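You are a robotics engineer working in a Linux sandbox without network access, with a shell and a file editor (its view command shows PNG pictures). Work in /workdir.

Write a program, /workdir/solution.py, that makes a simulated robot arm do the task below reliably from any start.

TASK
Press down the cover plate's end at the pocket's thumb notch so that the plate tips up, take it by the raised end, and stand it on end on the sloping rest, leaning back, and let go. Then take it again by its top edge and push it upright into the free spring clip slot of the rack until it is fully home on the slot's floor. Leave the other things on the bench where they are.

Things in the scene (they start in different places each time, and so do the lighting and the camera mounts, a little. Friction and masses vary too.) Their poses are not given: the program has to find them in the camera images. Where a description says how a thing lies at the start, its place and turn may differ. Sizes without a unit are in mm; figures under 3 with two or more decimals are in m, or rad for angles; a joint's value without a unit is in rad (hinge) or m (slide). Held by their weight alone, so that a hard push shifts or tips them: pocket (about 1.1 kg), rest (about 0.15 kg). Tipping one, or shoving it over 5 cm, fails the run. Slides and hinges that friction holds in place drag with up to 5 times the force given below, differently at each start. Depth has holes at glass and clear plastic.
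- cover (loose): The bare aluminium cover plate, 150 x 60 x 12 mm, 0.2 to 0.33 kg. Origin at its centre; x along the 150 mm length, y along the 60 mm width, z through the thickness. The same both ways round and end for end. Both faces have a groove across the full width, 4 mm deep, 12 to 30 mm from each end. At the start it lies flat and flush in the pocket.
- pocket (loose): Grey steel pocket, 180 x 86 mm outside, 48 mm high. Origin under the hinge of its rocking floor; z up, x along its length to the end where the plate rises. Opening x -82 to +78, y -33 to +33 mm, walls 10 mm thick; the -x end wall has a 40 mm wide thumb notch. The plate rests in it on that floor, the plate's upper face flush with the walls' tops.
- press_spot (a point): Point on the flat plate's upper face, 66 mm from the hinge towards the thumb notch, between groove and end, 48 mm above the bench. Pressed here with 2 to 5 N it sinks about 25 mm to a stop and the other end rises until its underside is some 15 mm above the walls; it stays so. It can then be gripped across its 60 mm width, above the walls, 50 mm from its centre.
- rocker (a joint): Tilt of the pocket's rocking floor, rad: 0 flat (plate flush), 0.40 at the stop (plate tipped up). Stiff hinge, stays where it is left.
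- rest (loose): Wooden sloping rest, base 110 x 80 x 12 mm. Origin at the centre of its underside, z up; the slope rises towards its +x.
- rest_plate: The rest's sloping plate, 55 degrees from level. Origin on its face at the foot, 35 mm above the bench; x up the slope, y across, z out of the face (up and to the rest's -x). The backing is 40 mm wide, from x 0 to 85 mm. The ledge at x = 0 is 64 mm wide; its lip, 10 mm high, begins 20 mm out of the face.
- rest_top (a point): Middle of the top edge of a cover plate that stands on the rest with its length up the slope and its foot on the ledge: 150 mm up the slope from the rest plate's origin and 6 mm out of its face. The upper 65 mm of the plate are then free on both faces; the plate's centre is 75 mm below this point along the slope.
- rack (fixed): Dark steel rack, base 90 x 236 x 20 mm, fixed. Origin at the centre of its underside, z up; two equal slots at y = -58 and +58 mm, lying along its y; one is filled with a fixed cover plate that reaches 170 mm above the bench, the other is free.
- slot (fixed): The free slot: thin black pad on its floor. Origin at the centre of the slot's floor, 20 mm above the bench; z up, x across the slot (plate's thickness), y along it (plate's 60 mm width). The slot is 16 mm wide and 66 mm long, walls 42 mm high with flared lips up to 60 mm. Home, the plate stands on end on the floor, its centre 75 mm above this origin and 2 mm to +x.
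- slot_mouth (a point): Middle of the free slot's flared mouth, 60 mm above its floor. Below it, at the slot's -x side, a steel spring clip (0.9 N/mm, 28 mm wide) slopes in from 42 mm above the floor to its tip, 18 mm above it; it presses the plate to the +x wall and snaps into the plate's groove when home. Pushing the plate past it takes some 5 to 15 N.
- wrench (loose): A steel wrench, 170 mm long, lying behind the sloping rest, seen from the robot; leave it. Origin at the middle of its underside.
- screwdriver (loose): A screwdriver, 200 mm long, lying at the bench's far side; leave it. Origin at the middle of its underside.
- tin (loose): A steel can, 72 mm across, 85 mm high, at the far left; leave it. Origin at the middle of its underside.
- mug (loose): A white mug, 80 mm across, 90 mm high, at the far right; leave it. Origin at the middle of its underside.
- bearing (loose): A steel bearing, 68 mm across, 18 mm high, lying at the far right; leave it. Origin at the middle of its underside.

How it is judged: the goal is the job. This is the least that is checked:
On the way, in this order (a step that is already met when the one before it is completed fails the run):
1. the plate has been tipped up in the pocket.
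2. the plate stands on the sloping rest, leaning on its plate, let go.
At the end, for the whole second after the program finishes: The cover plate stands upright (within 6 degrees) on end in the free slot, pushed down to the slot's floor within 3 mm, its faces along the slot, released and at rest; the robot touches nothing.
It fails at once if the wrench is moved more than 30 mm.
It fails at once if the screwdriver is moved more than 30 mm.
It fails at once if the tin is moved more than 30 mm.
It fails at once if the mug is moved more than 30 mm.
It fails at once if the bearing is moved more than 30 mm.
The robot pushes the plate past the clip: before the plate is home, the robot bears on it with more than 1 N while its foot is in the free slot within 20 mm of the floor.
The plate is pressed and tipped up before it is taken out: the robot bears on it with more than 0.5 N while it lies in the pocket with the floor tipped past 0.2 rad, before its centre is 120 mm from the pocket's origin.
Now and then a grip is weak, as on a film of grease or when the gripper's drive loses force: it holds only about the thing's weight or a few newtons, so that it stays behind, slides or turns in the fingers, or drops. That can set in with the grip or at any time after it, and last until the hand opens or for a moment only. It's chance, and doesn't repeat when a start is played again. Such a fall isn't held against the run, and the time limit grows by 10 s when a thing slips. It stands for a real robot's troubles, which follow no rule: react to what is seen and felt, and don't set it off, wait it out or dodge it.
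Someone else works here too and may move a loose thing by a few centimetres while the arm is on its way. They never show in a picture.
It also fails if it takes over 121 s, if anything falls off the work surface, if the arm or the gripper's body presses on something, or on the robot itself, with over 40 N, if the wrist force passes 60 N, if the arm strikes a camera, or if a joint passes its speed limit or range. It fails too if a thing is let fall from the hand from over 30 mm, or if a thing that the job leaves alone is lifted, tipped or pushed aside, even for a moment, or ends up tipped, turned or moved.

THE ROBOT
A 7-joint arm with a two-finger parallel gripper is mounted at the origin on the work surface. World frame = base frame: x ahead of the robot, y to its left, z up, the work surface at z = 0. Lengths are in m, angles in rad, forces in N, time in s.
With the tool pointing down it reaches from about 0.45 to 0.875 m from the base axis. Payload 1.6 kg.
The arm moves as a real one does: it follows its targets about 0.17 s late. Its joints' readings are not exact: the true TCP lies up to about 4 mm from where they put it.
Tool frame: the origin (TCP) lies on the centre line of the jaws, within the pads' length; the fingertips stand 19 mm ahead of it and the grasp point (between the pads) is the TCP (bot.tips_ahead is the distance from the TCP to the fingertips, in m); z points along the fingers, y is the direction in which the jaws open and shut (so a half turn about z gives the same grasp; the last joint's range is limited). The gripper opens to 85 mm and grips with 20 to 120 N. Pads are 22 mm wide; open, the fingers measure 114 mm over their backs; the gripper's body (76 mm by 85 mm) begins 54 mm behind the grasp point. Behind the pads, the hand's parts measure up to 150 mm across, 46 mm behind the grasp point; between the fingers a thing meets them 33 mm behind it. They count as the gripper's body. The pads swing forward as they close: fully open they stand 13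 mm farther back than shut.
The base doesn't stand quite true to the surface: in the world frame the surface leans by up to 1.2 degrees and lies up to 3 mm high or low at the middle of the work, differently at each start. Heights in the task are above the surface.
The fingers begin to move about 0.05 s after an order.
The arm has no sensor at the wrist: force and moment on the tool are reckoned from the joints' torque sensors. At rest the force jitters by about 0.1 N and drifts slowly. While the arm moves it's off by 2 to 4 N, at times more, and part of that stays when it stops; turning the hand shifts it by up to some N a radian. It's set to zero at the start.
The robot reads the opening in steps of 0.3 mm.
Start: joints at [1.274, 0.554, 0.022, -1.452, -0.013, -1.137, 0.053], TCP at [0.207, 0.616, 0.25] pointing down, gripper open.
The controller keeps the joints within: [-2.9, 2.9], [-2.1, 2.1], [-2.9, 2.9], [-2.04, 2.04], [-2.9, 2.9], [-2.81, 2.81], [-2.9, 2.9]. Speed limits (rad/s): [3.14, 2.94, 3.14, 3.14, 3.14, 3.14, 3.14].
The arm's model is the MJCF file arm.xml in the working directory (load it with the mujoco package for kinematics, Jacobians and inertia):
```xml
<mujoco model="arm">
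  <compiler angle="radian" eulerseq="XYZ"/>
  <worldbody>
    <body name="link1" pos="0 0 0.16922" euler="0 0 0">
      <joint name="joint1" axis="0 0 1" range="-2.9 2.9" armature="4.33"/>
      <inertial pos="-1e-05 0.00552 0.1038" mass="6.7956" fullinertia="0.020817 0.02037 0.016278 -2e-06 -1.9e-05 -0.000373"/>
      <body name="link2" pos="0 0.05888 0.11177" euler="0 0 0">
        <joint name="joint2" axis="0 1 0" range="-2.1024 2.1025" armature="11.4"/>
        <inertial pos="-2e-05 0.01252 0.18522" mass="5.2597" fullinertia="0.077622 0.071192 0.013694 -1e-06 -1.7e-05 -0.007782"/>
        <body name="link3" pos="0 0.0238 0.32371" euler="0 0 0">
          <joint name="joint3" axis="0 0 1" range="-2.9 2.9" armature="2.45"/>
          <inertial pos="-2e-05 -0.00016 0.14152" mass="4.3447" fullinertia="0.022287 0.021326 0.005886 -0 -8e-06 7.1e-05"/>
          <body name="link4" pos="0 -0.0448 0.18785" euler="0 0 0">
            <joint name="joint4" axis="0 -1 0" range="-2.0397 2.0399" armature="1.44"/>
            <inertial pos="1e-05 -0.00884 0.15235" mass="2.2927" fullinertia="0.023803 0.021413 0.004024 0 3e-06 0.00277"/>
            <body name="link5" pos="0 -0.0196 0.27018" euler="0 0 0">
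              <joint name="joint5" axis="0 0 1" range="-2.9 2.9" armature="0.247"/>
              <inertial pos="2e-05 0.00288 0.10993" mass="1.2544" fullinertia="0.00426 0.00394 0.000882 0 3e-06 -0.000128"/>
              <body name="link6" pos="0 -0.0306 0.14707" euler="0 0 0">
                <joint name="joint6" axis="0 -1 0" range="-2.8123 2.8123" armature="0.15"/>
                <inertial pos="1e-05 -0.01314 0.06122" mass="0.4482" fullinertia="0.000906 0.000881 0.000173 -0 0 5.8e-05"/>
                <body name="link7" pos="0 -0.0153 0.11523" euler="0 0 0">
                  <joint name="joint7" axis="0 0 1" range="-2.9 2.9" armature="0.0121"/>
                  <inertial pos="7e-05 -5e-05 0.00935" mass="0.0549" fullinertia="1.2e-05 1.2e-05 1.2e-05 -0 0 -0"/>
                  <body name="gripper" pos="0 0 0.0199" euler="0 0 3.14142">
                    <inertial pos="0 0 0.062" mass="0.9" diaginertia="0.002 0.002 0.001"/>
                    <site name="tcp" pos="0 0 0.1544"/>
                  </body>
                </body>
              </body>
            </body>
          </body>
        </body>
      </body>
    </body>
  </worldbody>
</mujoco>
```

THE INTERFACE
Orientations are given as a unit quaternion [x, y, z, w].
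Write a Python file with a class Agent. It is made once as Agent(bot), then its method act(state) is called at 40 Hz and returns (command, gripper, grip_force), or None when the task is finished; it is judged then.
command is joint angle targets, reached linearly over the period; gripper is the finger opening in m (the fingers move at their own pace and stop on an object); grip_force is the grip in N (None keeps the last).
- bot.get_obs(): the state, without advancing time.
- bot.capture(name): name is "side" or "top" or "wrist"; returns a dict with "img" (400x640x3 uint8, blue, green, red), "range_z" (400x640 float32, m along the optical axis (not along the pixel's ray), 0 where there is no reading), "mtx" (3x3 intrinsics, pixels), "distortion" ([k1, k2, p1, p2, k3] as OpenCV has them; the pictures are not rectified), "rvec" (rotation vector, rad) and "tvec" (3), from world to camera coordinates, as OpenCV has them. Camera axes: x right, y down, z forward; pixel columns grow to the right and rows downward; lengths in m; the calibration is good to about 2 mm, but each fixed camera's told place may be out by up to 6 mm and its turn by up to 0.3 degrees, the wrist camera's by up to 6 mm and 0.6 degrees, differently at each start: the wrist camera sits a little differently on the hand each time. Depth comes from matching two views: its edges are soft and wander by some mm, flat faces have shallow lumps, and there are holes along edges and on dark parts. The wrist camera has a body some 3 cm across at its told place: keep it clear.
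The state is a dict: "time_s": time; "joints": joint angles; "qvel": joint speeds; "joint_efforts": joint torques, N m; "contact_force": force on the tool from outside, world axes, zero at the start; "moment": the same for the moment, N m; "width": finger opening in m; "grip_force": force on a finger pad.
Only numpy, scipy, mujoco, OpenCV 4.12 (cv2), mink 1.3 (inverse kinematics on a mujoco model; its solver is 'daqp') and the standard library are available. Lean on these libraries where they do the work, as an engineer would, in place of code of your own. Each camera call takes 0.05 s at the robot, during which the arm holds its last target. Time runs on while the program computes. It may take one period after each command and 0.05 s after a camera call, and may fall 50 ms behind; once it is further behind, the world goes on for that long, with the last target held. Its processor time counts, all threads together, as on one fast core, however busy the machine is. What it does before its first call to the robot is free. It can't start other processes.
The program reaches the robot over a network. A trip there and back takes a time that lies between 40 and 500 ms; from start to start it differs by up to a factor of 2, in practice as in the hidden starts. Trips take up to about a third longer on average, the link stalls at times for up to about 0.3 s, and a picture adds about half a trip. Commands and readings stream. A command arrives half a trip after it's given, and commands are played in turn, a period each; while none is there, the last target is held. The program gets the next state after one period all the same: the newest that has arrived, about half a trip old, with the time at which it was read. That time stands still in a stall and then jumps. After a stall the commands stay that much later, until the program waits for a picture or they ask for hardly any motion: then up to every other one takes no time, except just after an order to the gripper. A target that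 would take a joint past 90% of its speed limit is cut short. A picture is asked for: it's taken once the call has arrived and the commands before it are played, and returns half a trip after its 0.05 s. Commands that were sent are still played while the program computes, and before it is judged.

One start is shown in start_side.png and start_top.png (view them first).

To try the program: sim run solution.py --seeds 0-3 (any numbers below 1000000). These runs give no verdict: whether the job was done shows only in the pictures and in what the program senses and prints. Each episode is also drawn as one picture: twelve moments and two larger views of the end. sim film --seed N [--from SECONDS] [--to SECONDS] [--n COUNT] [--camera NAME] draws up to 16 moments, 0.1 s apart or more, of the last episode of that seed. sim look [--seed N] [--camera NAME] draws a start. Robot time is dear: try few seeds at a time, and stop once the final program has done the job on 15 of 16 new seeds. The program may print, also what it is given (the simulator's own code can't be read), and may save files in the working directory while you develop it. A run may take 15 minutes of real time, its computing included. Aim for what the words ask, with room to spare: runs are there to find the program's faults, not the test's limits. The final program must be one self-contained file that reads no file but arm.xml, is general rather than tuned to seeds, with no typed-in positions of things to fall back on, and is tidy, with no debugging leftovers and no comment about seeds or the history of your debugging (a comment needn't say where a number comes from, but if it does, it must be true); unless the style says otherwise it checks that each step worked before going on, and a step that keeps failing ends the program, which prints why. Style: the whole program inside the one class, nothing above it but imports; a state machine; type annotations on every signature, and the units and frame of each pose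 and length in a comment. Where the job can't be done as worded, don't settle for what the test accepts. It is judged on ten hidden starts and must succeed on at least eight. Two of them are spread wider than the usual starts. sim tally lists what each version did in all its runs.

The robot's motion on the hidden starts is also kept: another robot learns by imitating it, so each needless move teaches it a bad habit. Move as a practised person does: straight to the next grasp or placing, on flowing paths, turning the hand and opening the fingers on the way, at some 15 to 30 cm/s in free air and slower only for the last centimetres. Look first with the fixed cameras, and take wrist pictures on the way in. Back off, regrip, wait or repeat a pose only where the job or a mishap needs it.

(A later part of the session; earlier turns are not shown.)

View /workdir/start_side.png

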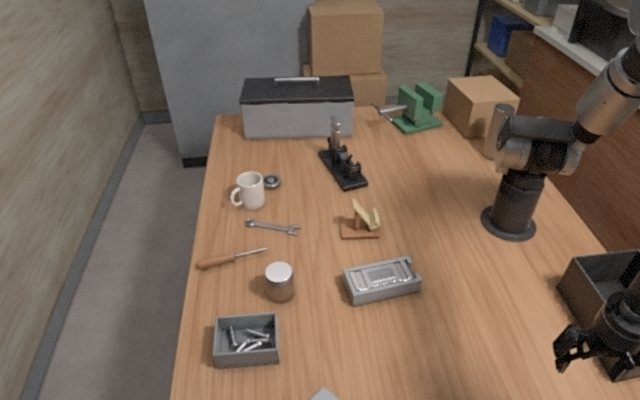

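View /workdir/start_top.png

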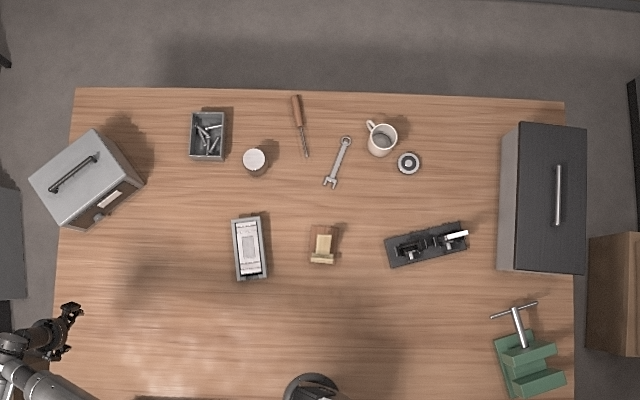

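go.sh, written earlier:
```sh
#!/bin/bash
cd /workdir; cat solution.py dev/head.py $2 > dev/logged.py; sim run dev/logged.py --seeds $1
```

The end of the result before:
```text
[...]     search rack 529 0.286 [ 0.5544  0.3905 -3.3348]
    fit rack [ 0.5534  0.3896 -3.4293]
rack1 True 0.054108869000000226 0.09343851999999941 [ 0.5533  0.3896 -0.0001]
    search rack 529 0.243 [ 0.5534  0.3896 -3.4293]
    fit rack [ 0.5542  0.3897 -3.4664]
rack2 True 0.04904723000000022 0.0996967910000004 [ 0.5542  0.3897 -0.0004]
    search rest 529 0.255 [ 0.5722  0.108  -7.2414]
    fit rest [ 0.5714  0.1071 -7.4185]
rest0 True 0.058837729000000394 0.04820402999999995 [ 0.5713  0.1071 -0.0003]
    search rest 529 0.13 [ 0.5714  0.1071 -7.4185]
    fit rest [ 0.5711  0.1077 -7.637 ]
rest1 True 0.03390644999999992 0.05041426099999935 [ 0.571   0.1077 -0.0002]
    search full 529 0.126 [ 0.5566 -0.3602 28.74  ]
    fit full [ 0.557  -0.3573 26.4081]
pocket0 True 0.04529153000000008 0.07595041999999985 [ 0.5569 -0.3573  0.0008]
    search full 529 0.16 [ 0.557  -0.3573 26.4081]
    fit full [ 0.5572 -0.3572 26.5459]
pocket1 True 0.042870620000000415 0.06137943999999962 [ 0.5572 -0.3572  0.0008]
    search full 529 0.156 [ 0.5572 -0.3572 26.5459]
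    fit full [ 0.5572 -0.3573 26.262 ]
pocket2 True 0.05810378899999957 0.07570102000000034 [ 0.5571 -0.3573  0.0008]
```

```bash
cd /workdir; cat > /tmp/e.py <<'E'
from ed import *
between("        template = self.templates[shape]","    def _detect",'''        samples, low, high = self.templates[shape]
        starts = np.ravel_multi_index(self._cells(places), self.MAP_SHAPE)
        best, least = np.eye(4), np.inf
        for yaw in yaws:
            offsets = np.rint(self._out_of(self._pose(yaw=yaw), samples)[:, :2] / self.CELL).astype(int)
            found = heights.take(starts[:, None] + offsets @ (self.MAP_SHAPE[1], 1), mode="clip")
            seen = found > -0.5
            miss = np.clip(np.maximum(low - found, found - high) / 0.008, 0, 1) * seen
            miss = (miss.sum(axis=1) + 10) / (seen.sum(axis=1) + 10)    # seeing little counts against it
            if miss.min() < least:
                best, least = self._pose((*places[miss.argmin()], 0), yaw=yaw), float(miss.min())
        return best, least

''')
between("    def _template","    def _gaps",'''    def _template(self, shape: str) -> tuple[NDArray, NDArray, NDArray]:
        """Places (m, own frame) on and around a fixture, and the least and most height (m) at each."""
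        skin = self.skins[shape]
        middle = np.r_[self.MAP_CORNER + self.CELL * np.array(self.MAP_SHAPE) / 2, 0]
        heights = self._height_map(skin + middle).clip(0)
        samples = self.rng.uniform(skin.min(0) - 0.018, skin.max(0) + 0.018, (320, 3))
        low = self._height_at(-self._grown(-heights, self.CELL), samples + middle) - 0.004
        high = self._height_at(self._grown(heights, self.CELL), samples + middle) + 0.004
        if shape == "pocket":   # whatever is inside it
            high[self._within(samples, (-0.082, -0.033, -1), (0.078, 0.033, 1))] = 0.09
        return samples, low, high

''')
edit([("np.sum(((one - other) * (heights - np.median(heights[telling])))[telling]) if telling.any() else 0","np.sum(((one - other) * (2 * heights - one - other))[telling])"),
("return miss < 0.5","return miss < 0.36"),("if miss > 0.39:","if miss > 0.33:")])
E
PYTHONPATH=dev python /tmp/e.py
python - <<'E'
s=open('dev/off.py').read()
s=s.replace("def g(*x): r=os_(*x);","def g(*x):\n        r=os_(*x);far=x[2][np.linalg.norm(x[2]-r[0][:2,3],axis=1)>.03];print('   runner',os_(x[0],x[1],far,x[3])[1],end='');")
open('dev/off.py','w').write(s)
E
sed 's/        self.poses\[name\] = pose if agreement/        print("      agree",agreement,telling.sum())\n&/' solution.py > /tmp/solution.py; sed "s|sys.path.insert(0,'/workdir')|sys.path.insert(0,'/tmp')|" dev/off.py > dev/off_t.py; OMP_NUM_THREADS=1 python dev/off_t.py | grep -v '^ *\[' 
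```

```text
   runner 0.28618288907137784    search full 712 0.215 [  0.6    0.16 -40.  ]
    fit full [  0.6014   0.1593 -37.1731]
      agree 0.084539674 108
   runner 0.3318531063053158    search rest 194 0.164 [ 0.666 -0.014 20.   ]
    fit rest [ 0.6696 -0.0152 17.9561]
      agree 0.5727467 567
   runner 0.3892840161735629    search rack 1449 0.24 [ 0.438 -0.272 10.   ]
    fit rack [ 0.4405 -0.2654  8.3467]
      agree 0.30635506 384
press
0 0.864744661 [ 2.8527 -2.6352  3.0867] 1.0
tilt 0.0 0.002653110000000014
   runner 0.3196573662035393    search full 675 0.225 [ 0.558 -0.338 10.   ]
    fit full [ 0.5588 -0.3431  6.7492]
      agree 0.06671755 110
   runner 0.3118211390608448    search rest 225 0.168 [0.468 0.016 0.   ]
    fit rest [ 0.4664  0.0149 -3.0024]
      agree 0.71003044 618
   runner 0.3849120997480037    search rack 1468 0.291 [  0.39    0.328 -10.   ]
    fit rack [  0.3888   0.317  -10.1324]
      agree 0.27856147 399
press
1 0.8425768910000002 [-0.7913 -0.8865  3.8736] 1.0
tilt 0.0 0.0034353600000001094
   runner 0.28214259206512826    search full 739 0.207 [  0.582   0.346 -20.   ]
    fit full [  0.5799   0.3479 -19.088 ]
      agree 0.094159015 107
   runner 0.2948810208228327    search rest 225 0.156 [ 0.516 -0.068  0.   ]
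    fit rest [ 0.5194 -0.0686  0.4309]
      agree 0.60062516 617
   runner 0.43059952851313693    search rack 1382 0.299 [  0.624  -0.248 -10.   ]
    fit rack [  0.6233  -0.2434 -14.0919]
      agree 0.21969515 321
press
2 0.75567436 [ 4.1249 -1.2931 -0.0028] -1.0
tilt 0.0 0.0031424190000000074
   runner 0.26018623683763586    search full 707 0.219 [ 0.552 -0.344 30.   ]
    fit full [ 0.5521 -0.3469 29.0251]
      agree 0.023359425 107
   runner 0.31448161483207016    search rest 214 0.138 [0.564 0.112 0.   ]
    fit rest [ 0.5662  0.114  -7.2414]
      agree 0.6363563 607
   runner 0.380817376999628    search rack 1390 0.258 [0.552 0.4   0.   ]
    fit rack [ 0.5515  0.3927 -4.367 ]
      agree 0.29720098 363
press
3 0.9531710599999998 [2.1331 3.5096 2.2232] -1.0
tilt 0.0 0.003875139999999888
   runner 0.2910308837890625    search rack 529 0.093 [ 0.5515  0.3867 -4.367 ]
    fit rack [ 0.5543  0.3906 -3.3254]
rack0 True 0.07062002000000067 0.1207375199999996 [0.5542 0.3906 0.0004]
   runner 0.31924499818428076    search rack 529 0.09 [ 0.5543  0.3906 -3.3254]
    fit rack [ 0.5533  0.3896 -3.4687]
rack1 True 0.05026547900000011 0.09641107100000035 [ 0.5533  0.3896 -0.0001]
   runner 0.2863571537651031    search rack 529 0.087 [ 0.5533  0.3896 -3.4687]
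    fit rack [ 0.5542  0.3898 -3.4787]
rack2 True 0.038724400000000436 0.09522859999999955 [ 0.5541  0.3898 -0.0004]
   runner 0.32    search rest 529 0.062 [ 0.5722  0.108  -7.2414]
    fit rest [ 0.5714  0.1071 -7.3183]
rest0 True 0.0541863600000001 0.05990345000000019 [ 0.5713  0.1071 -0.0003]
   runner 0.307528274594151    search rest 529 0.049 [ 0.5714  0.1071 -7.3183]
    fit rest [ 0.5711  0.1075 -7.4158]
rest1 True 0.035663109999999776 0.059307880000000424 [ 0.571   0.1075 -0.0002]
   runner 0.14954649412996385    search full 529 0.062 [ 0.5581 -0.3589 29.0251]
    fit full [ 0.5572 -0.3575 26.4851]
pocket0 True 0.048997570000000046 0.07047605999999984 [ 0.5571 -0.3575  0.0008]
   runner 0.1788709621236782    search full 529 0.07 [ 0.5572 -0.3575 26.4851]
    fit full [ 0.5571 -0.3573 26.4136]
pocket1 True 0.04151100999999979 0.08820402000000005 [ 0.557  -0.3573  0.0008]
   runner 0.1772181193033854    search full 529 0.063 [ 0.5571 -0.3573 26.4136]
    fit full [ 0.5572 -0.3574 26.4005]
pocket2 True 0.05739686999999982 0.09694864999999986 [ 0.5571 -0.3574  0.0008]
```

```bash
cd /workdir; cat > /tmp/e.py <<'E'
from ed import *
between("        pose = self._fit_fixture(shape, pose)\n","    def _relocate",'''        pose = self._fit_fixture(shape, pose)
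        # The outlines are the same end for end: compare the heights where the two ways round differ.
        # In doubt the thing is taken to face the robot.
        turned = pose @ self._pose((skin[:, 0].min() + skin[:, 0].max(), 0, 0), yaw=np.pi)
        one, other = (self._height_map(self._out_of(way, skin)) for way in (pose, turned))
        telling = (np.abs(one - other) > 0.012) & (np.minimum(np.minimum(one, other), heights) > -0.5)
        agreement = np.sum(((one - other) * (2 * heights - one - other))[telling]) + 0.04 * pose[0, 0]
        self.poses[name] = pose if agreement >= 0 else self._fit_fixture(shape, turned)
        return miss < 0.42

''')
edit([("if miss > 0.33:","if miss > 0.25:")])
E
PYTHONPATH=dev python /tmp/e.py; dev/go.sh 1
cat > dev/pl.py <<'E'
from off import *
import sys
def load(i): return pickle.load(open(f'/workdir/data/r{i}.pkl','rb'))
def chart(t,ys,title,W=1800,H=230):
    im=np.full((H,W,3),255,np.uint8);lo=min(y.min() for y in ys);hi=max(y.max() for y in ys)+1e-9
    X=lambda x:((x-t[0][0])/(t[0][-1]-t[0][0])*(W-60)+55); Y=lambda y:(H-15-(y-lo)/(hi-lo)*(H-30))
    for s in range(int(t[0][0])+1,int(t[0][-1])+1): cv2.line(im,(int(X(s)),0),(int(X(s)),H),(225,225,225));cv2.putText(im,str(s),(int(X(s)),H-2),0,.4,(0,0,0))
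    for v in np.linspace(lo,hi,5): cv2.line(im,(55,int(Y(v))),(W,int(Y(v))),(225,225,225));cv2.putText(im,f'{v:.1f}',(0,int(Y(v))+4),0,.4,(0,0,0))
    for y,c in zip(ys,[(0,0,255),(0,150,0),(255,0,0),(0,0,0)]): cv2.polylines(im,[np.c_[X(t[0]),Y(y)].astype(np.int32)],False,c,1,cv2.LINE_AA)
    cv2.putText(im,title,(70,14),0,.5,(0,0,0));return im
def views(i,sel=None):
    L,V=load(i);a=Agent(Bot());ims=[]
    for k,v in enumerate(V):
        if (sel is None and k==0) or (sel is not None and k not in sel): continue
        a.view=v;im=overlay(a,v['items'],1.5);cv2.putText(im,f"{k} {v['state']}",(5,20),0,.7,(255,255,255),2);ims.append(im)
    if len(ims)%2: ims.append(ims[0]*0)
    cv2.imwrite('/workdir/pics/b.png',np.vstack([np.hstack(ims[k:k+2]) for k in range(0,len(ims),2)]))
if __name__=='__main__':
    L,V=load(sys.argv[1]);t=np.array([l['time_s'] for l in L])
    P=np.array([(np.linalg.inv(l['bench'])@np.r_[fk(l['joints'])[1],1])[:3] for l in L]);F=np.array([l['contact_force'] for l in L]);M=np.array([l['moment'] for l in L])
    Pw=np.array([fk(l['joints'])[1] for l in L]);C=np.array([fk(l['cmd'])[1] for l in L]);v=np.linalg.norm(np.diff(C,axis=0,prepend=C[:1]),axis=1)*40
    cv2.imwrite('pics/a.png',np.vstack([chart([t],[P[:,2]*1e3],'z'),chart([t],[v*1e3],'cmd speed'),chart([t],list(F.T),'F'),chart([t],list(M.T),'M'),chart([t],[np.array([l['width']*1e3 for l in L]),np.array([l['grip_force'] for l in L])],'w,grip'),chart([t],list(((C-Pw)*1e3).clip(-6,6).T),'cmd-actual')]))
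    print('cpu',[(l['state'],round(l['cpu'],2)) for l in L if l['cpu']>.03]);views(sys.argv[1],[int(x) for x in sys.argv[2:]] or None)
E
```

```text
seed 1: ran (32.32 s, 0.34 s of it while the program computed)
  peaks (forces smoothed over 0.04 s; joint_speed as a share of its limit): {'wrist_N': 11.76, 'joint_speed': 0.42}
  printed:
    [0.0] survey
    ID 72139 shift [2.1 3.5 2.2]
       pocket [ 551.5 -347.5] 27 miss 0.23
       rest [567.2 113.4] -8 miss 0.14
       rack [550.  393.3] -4 miss 0.26
    [1.2] press
       pocket True [  0.7 -11.5   0. ] [ 0.   0.  -0.7] miss 0.05
       pocket True [-0.2  1.6  0. ] [ 0.   0.  -0.1] miss 0.06
       plate True [ 4.6 -0.3  0.2] [-0.   1.2  0.1] sup 48
    [11.2] take
    [13.2] stand
       held True [-10.6   0.  -18.1] [  0.  -13.1  -0. ] sup 6 w 56.9
       rest True [ 3.2 -2.   0. ] [0.  0.  0.7] miss 0.08
    [18.7] regrip
       plate True [-0.3 -2.4  1.5] [-1.3  0.3 -0. ] sup 18
    [23.5] insert
       held True [-0.2  0.8  0. ] [ 0. -0.  0.] sup 16 w 10.6
       rack True [ 4.6 -2.   0. ] [0.  0.  0.9] miss 0.09
    [25.9] push
    [29.2] check
       rack True [ 0.6 -0.2  0. ] [ 0.   0.  -0.2] miss 0.08
       plate True [ 0.2 -0.1 -0.2] [ 0.  -1.4 -0.2] sup 18
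    The plate is home in the slot.
seed 1 drawn, picture: /workdir/pics/film_6_1.png
1 run
```

```bash
cd /workdir; python dev/pl.py 72139
```

View /workdir/pics/film_6_1.png

View /workdir/pics/a.png

View /workdir/pics/b.png

```text
cpu [('press', 0.9), ('press', 0.16), ('press', 0.05), ('take', 0.26), ('stand', 0.41), ('regrip', 0.12), ('push', 0.17)]
```

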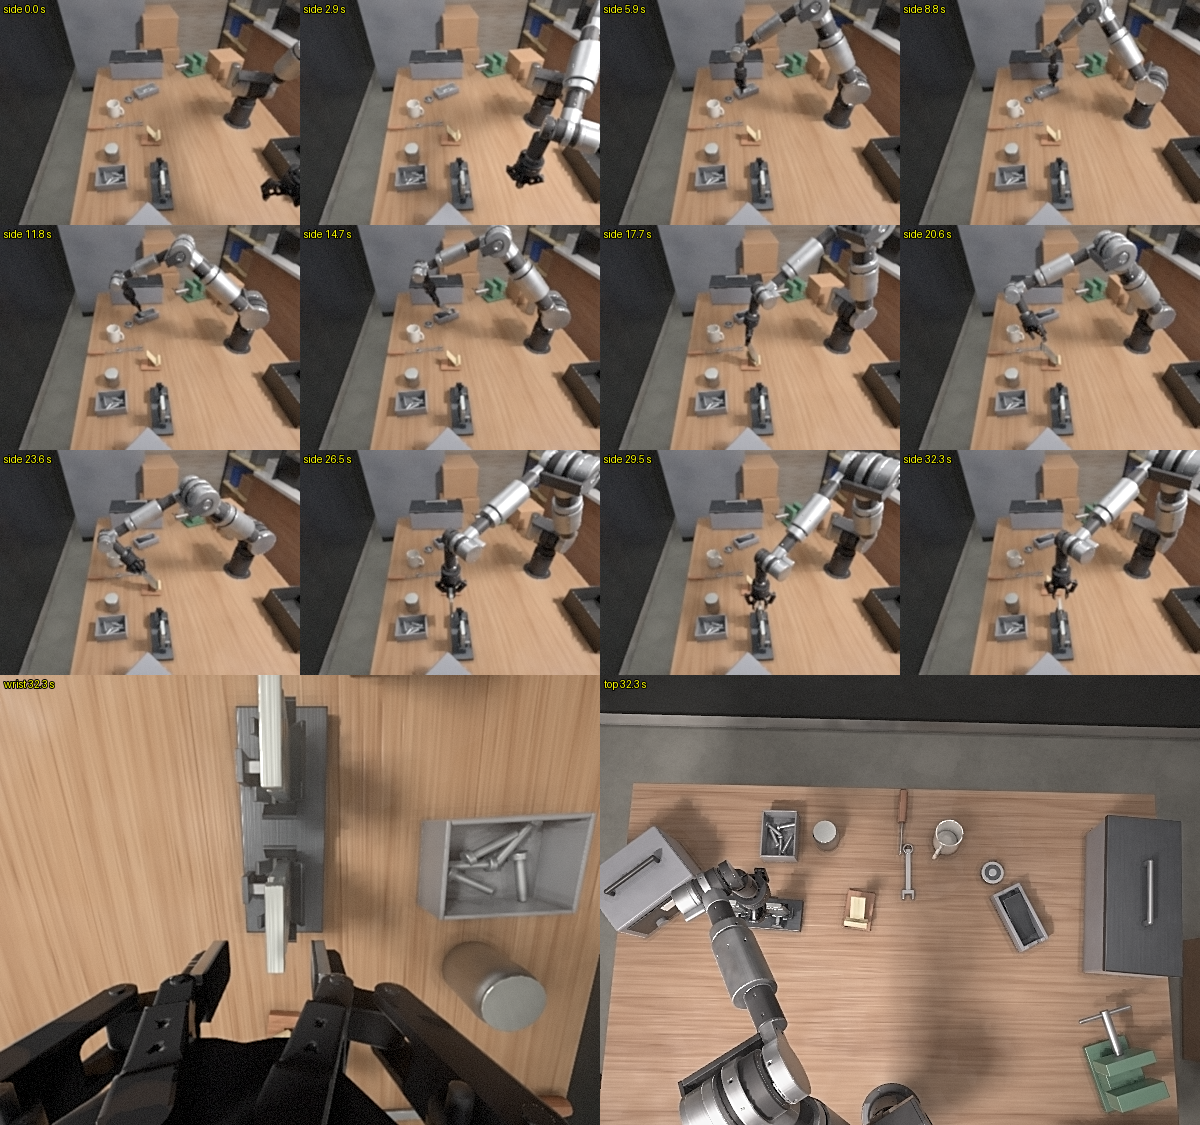

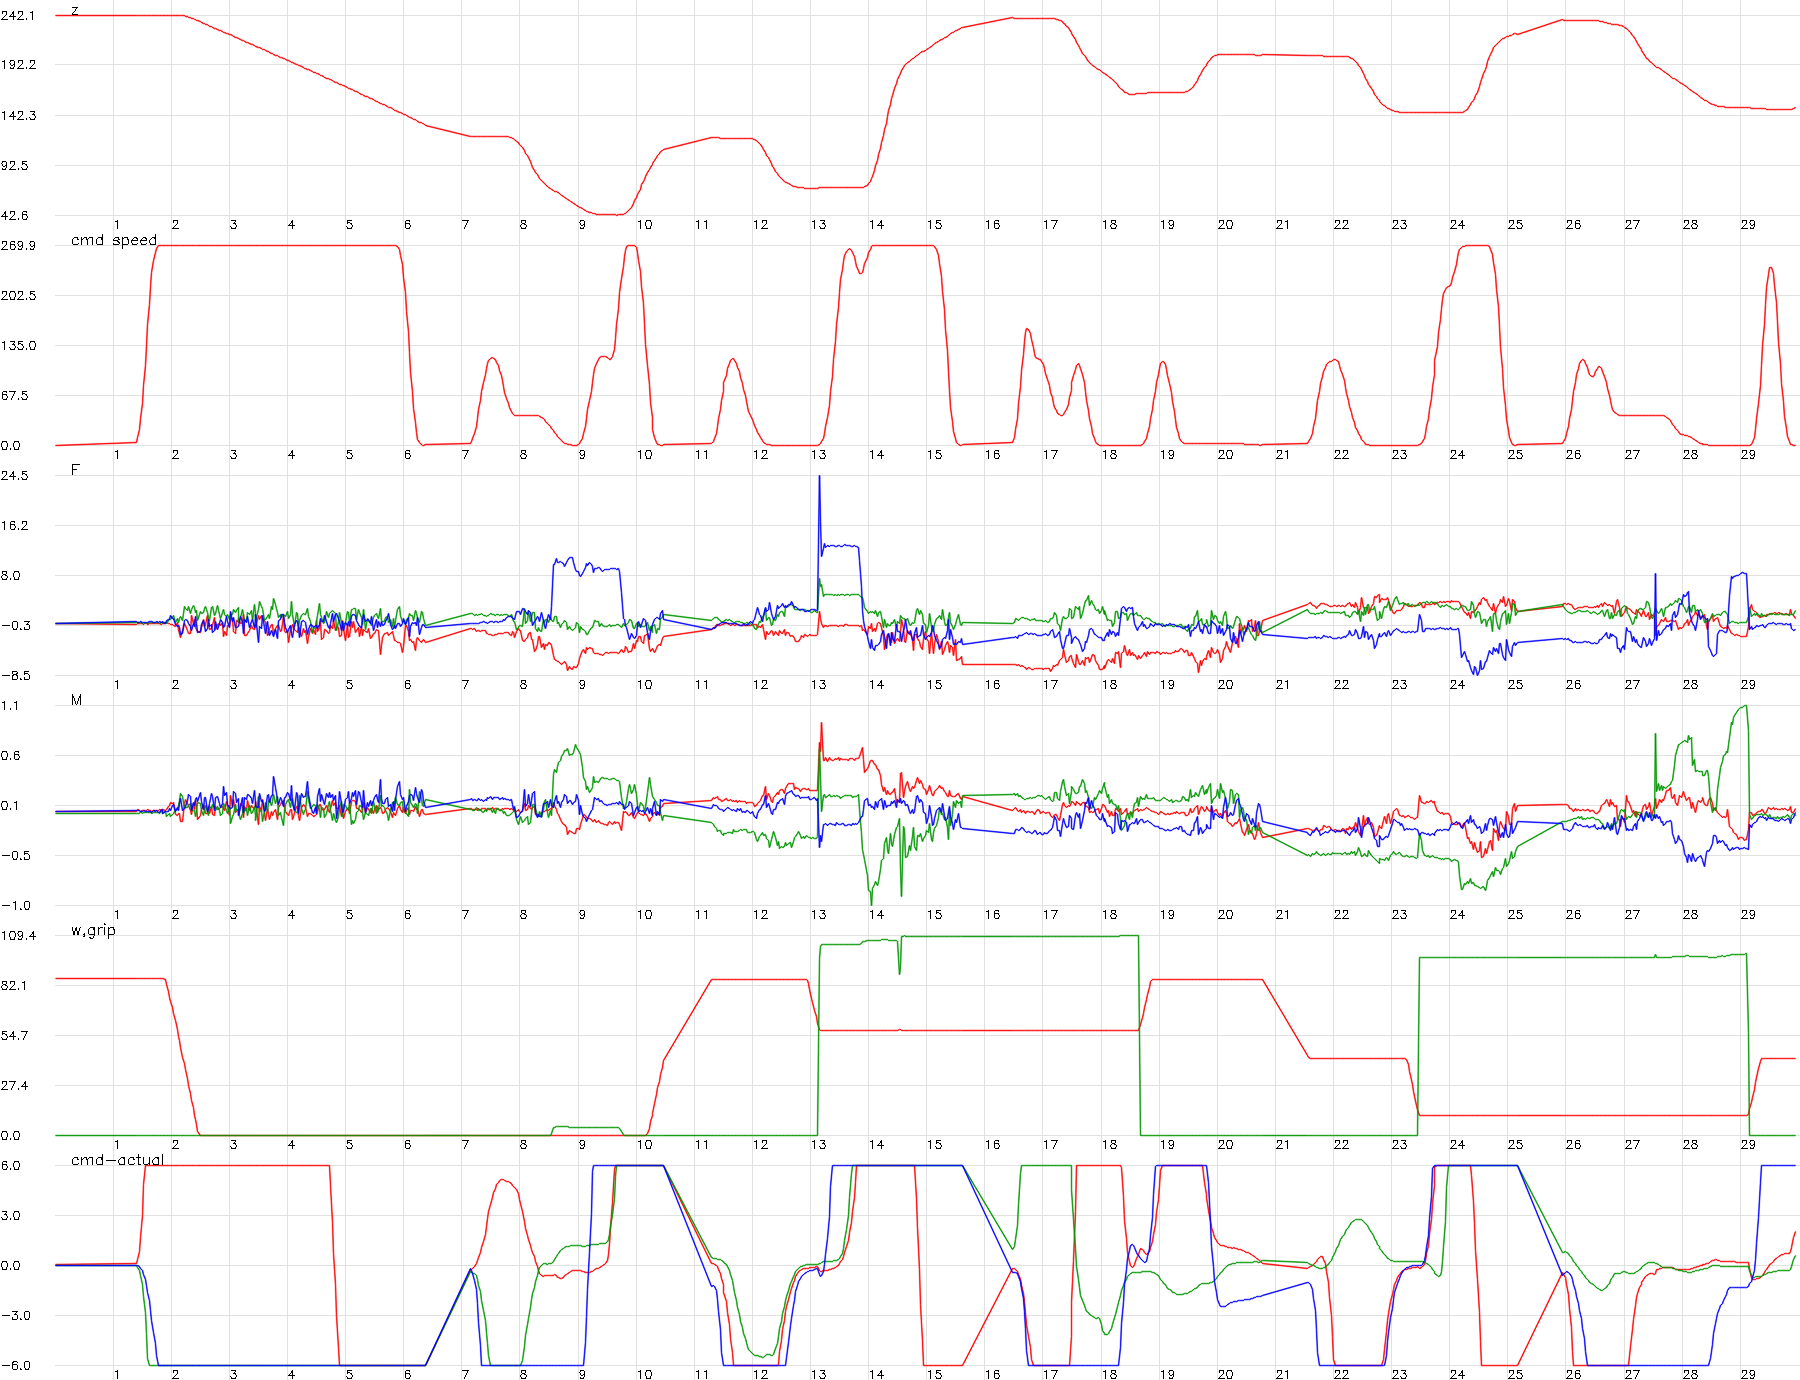

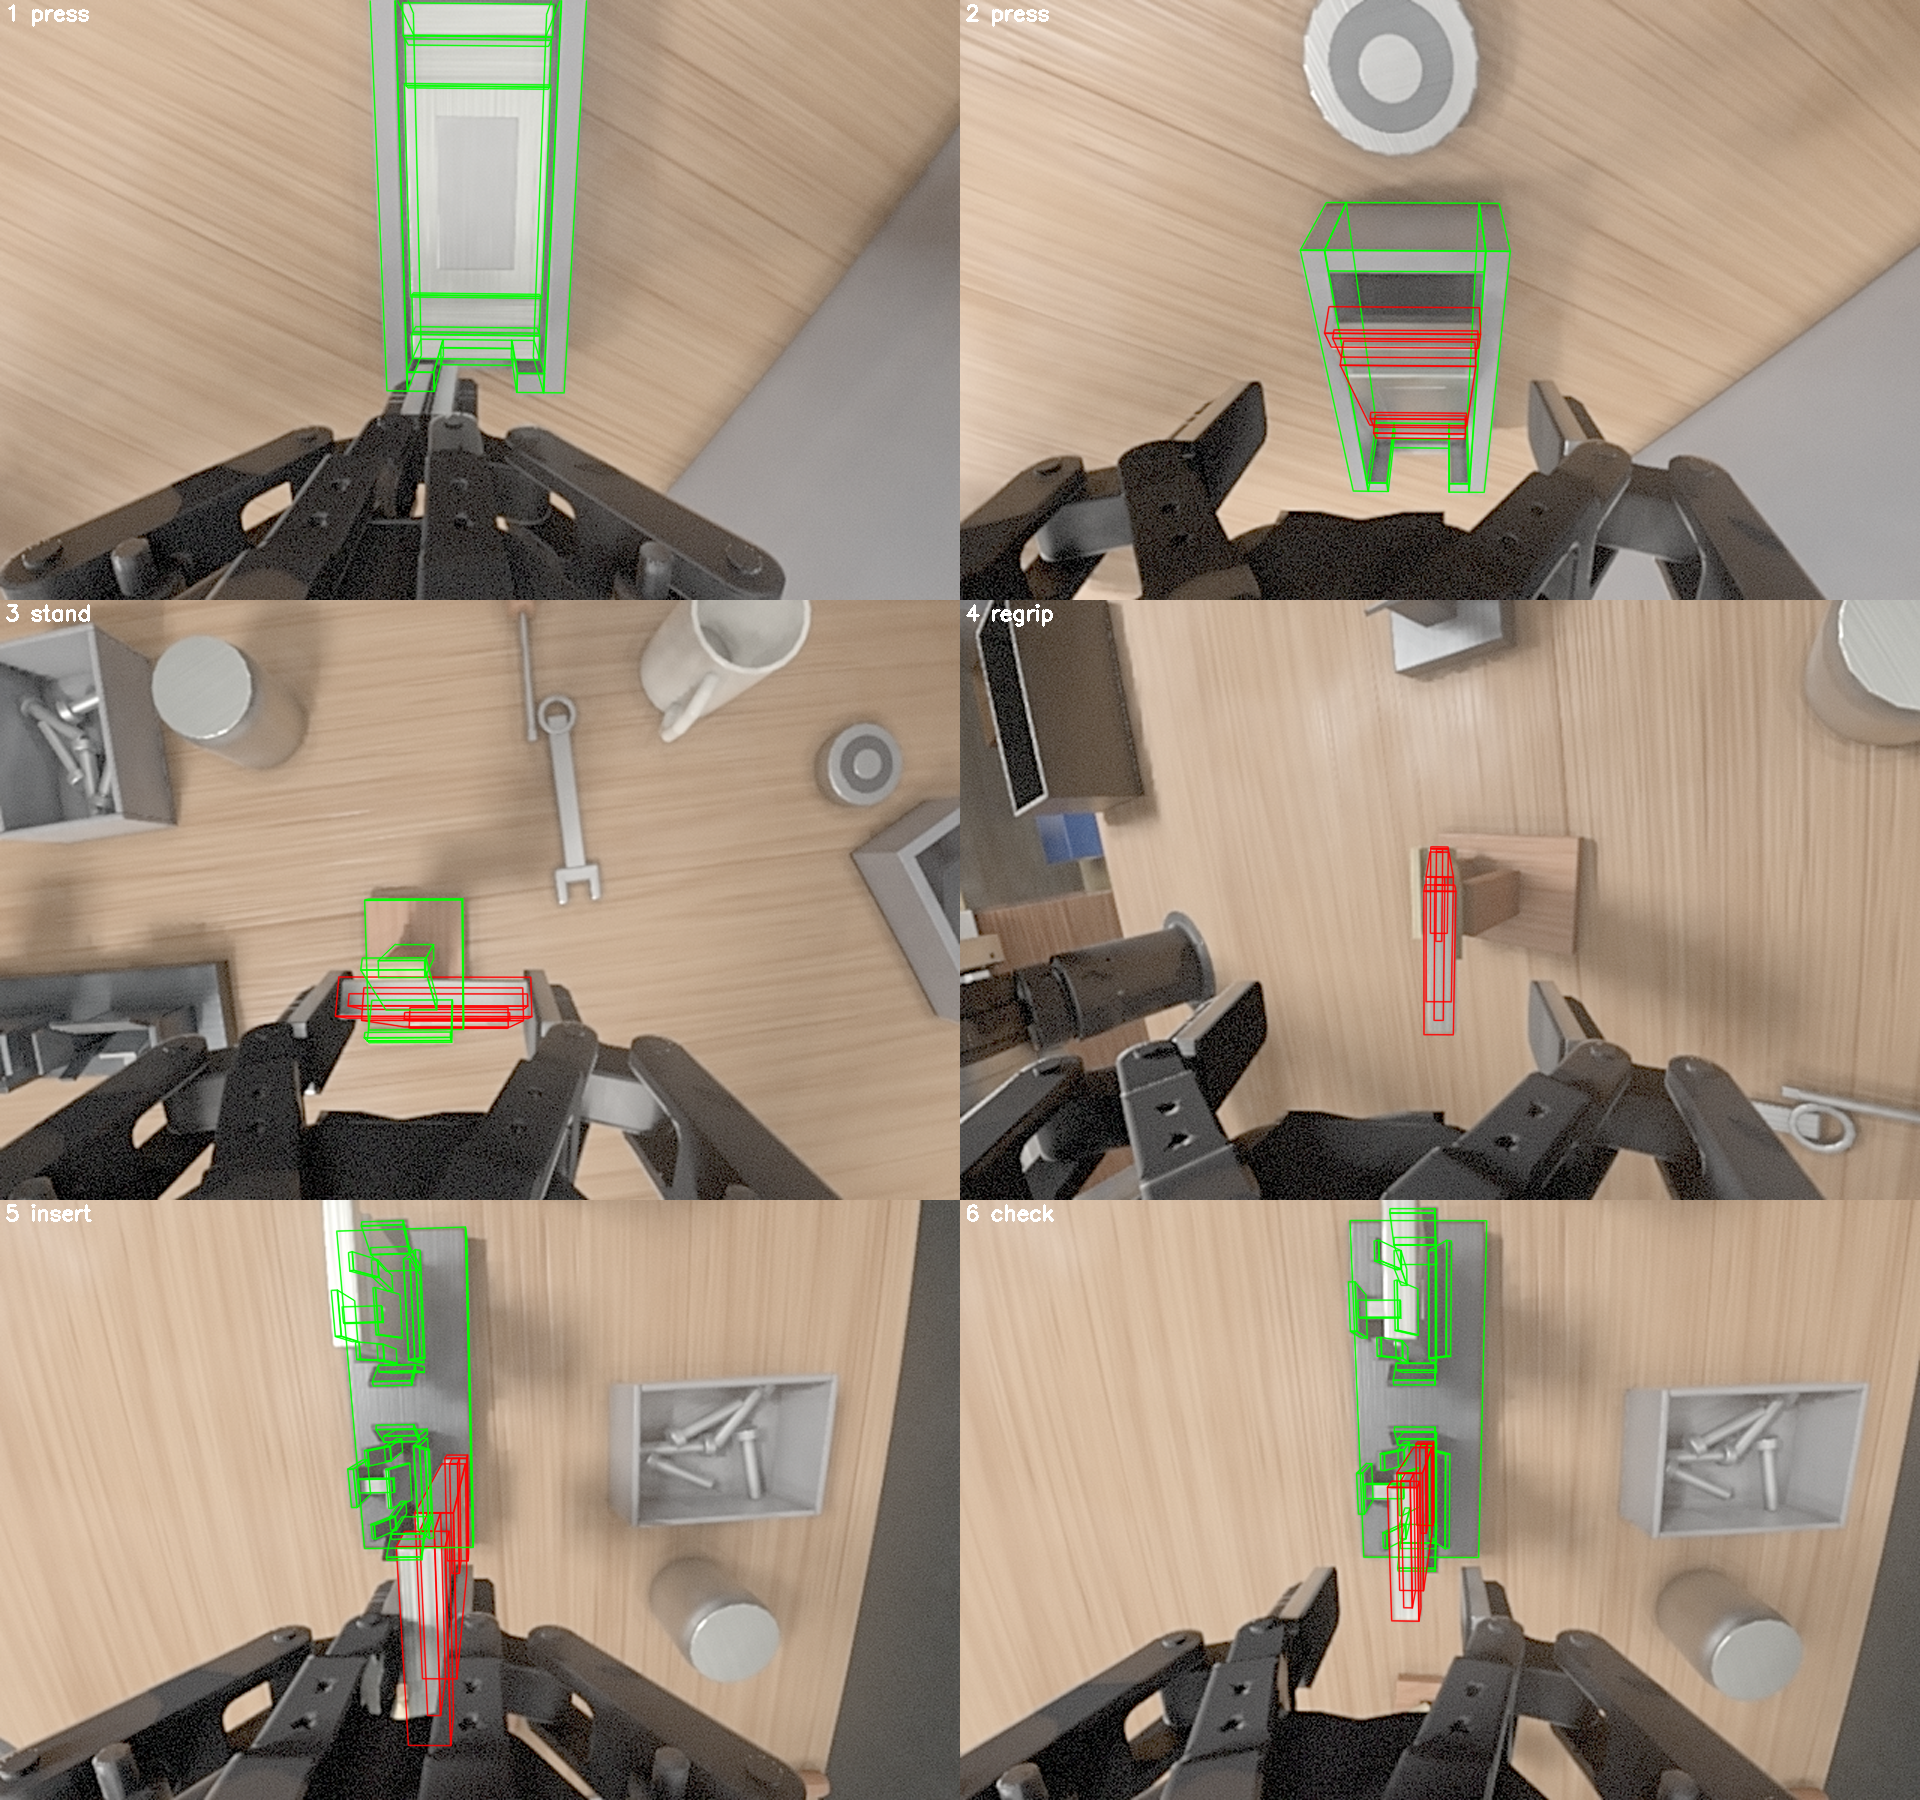

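```bash
cd /workdir; sim film --seed 1 --from 12.8 --to 15.2 --n 12 --camera wrist; cat > dev/sc.py <<'E'
from pl import *
import io,contextlib
with contextlib.redirect_stdout(io.StringIO()): from v4 import scat
def restore(V,k):
    v=V[k];b=Bot();b.D={v['name']:v['shot'],'st':v['obs']};a=Agent(b);a.obs=v['obs'];a.arm.update(v['q']);a.mount=v['mount'];a.mount_shift=v['shift'];a.poses=dict(v['poses']);a.free_side=v['side'];a.held=v['held'];a.plate=v['plate'];a.bench=v['bench'];a.clutter=v['clutter'];a._look(v['name']);return a
if __name__=='__main__':
    L,V=load(sys.argv[1]);k=int(sys.argv[2]);a=restore(V,k);T=V[k]['items'][0][1]
    Q=a._into(T,a.view['raised']);Q=Q[abs(Q[:,1])<.025];S=a._into(T,a._out_of(V[k]['items'][1][1],a.skins['plate']));S=S[abs(S[:,1])<.025]
    im=scat(np.vstack([S,Q]),(0,2),(-100,100,0,90),9,np.array([(0,0,255)]*len(S)+[(0,0,0)]*len(Q)))
    c=cv2.resize(V[k]['shot']['img'][120:340,200:425],None,fx=4,fy=4,interpolation=cv2.INTER_CUBIC)
    cv2.imwrite('pics/a.png',np.vstack([im,np.hstack([c,c*0])]))
E
python dev/sc.py 72139 2
```

View /workdir/pics/a.png

```text
picture: /workdir/pics/part_0_1.png
```

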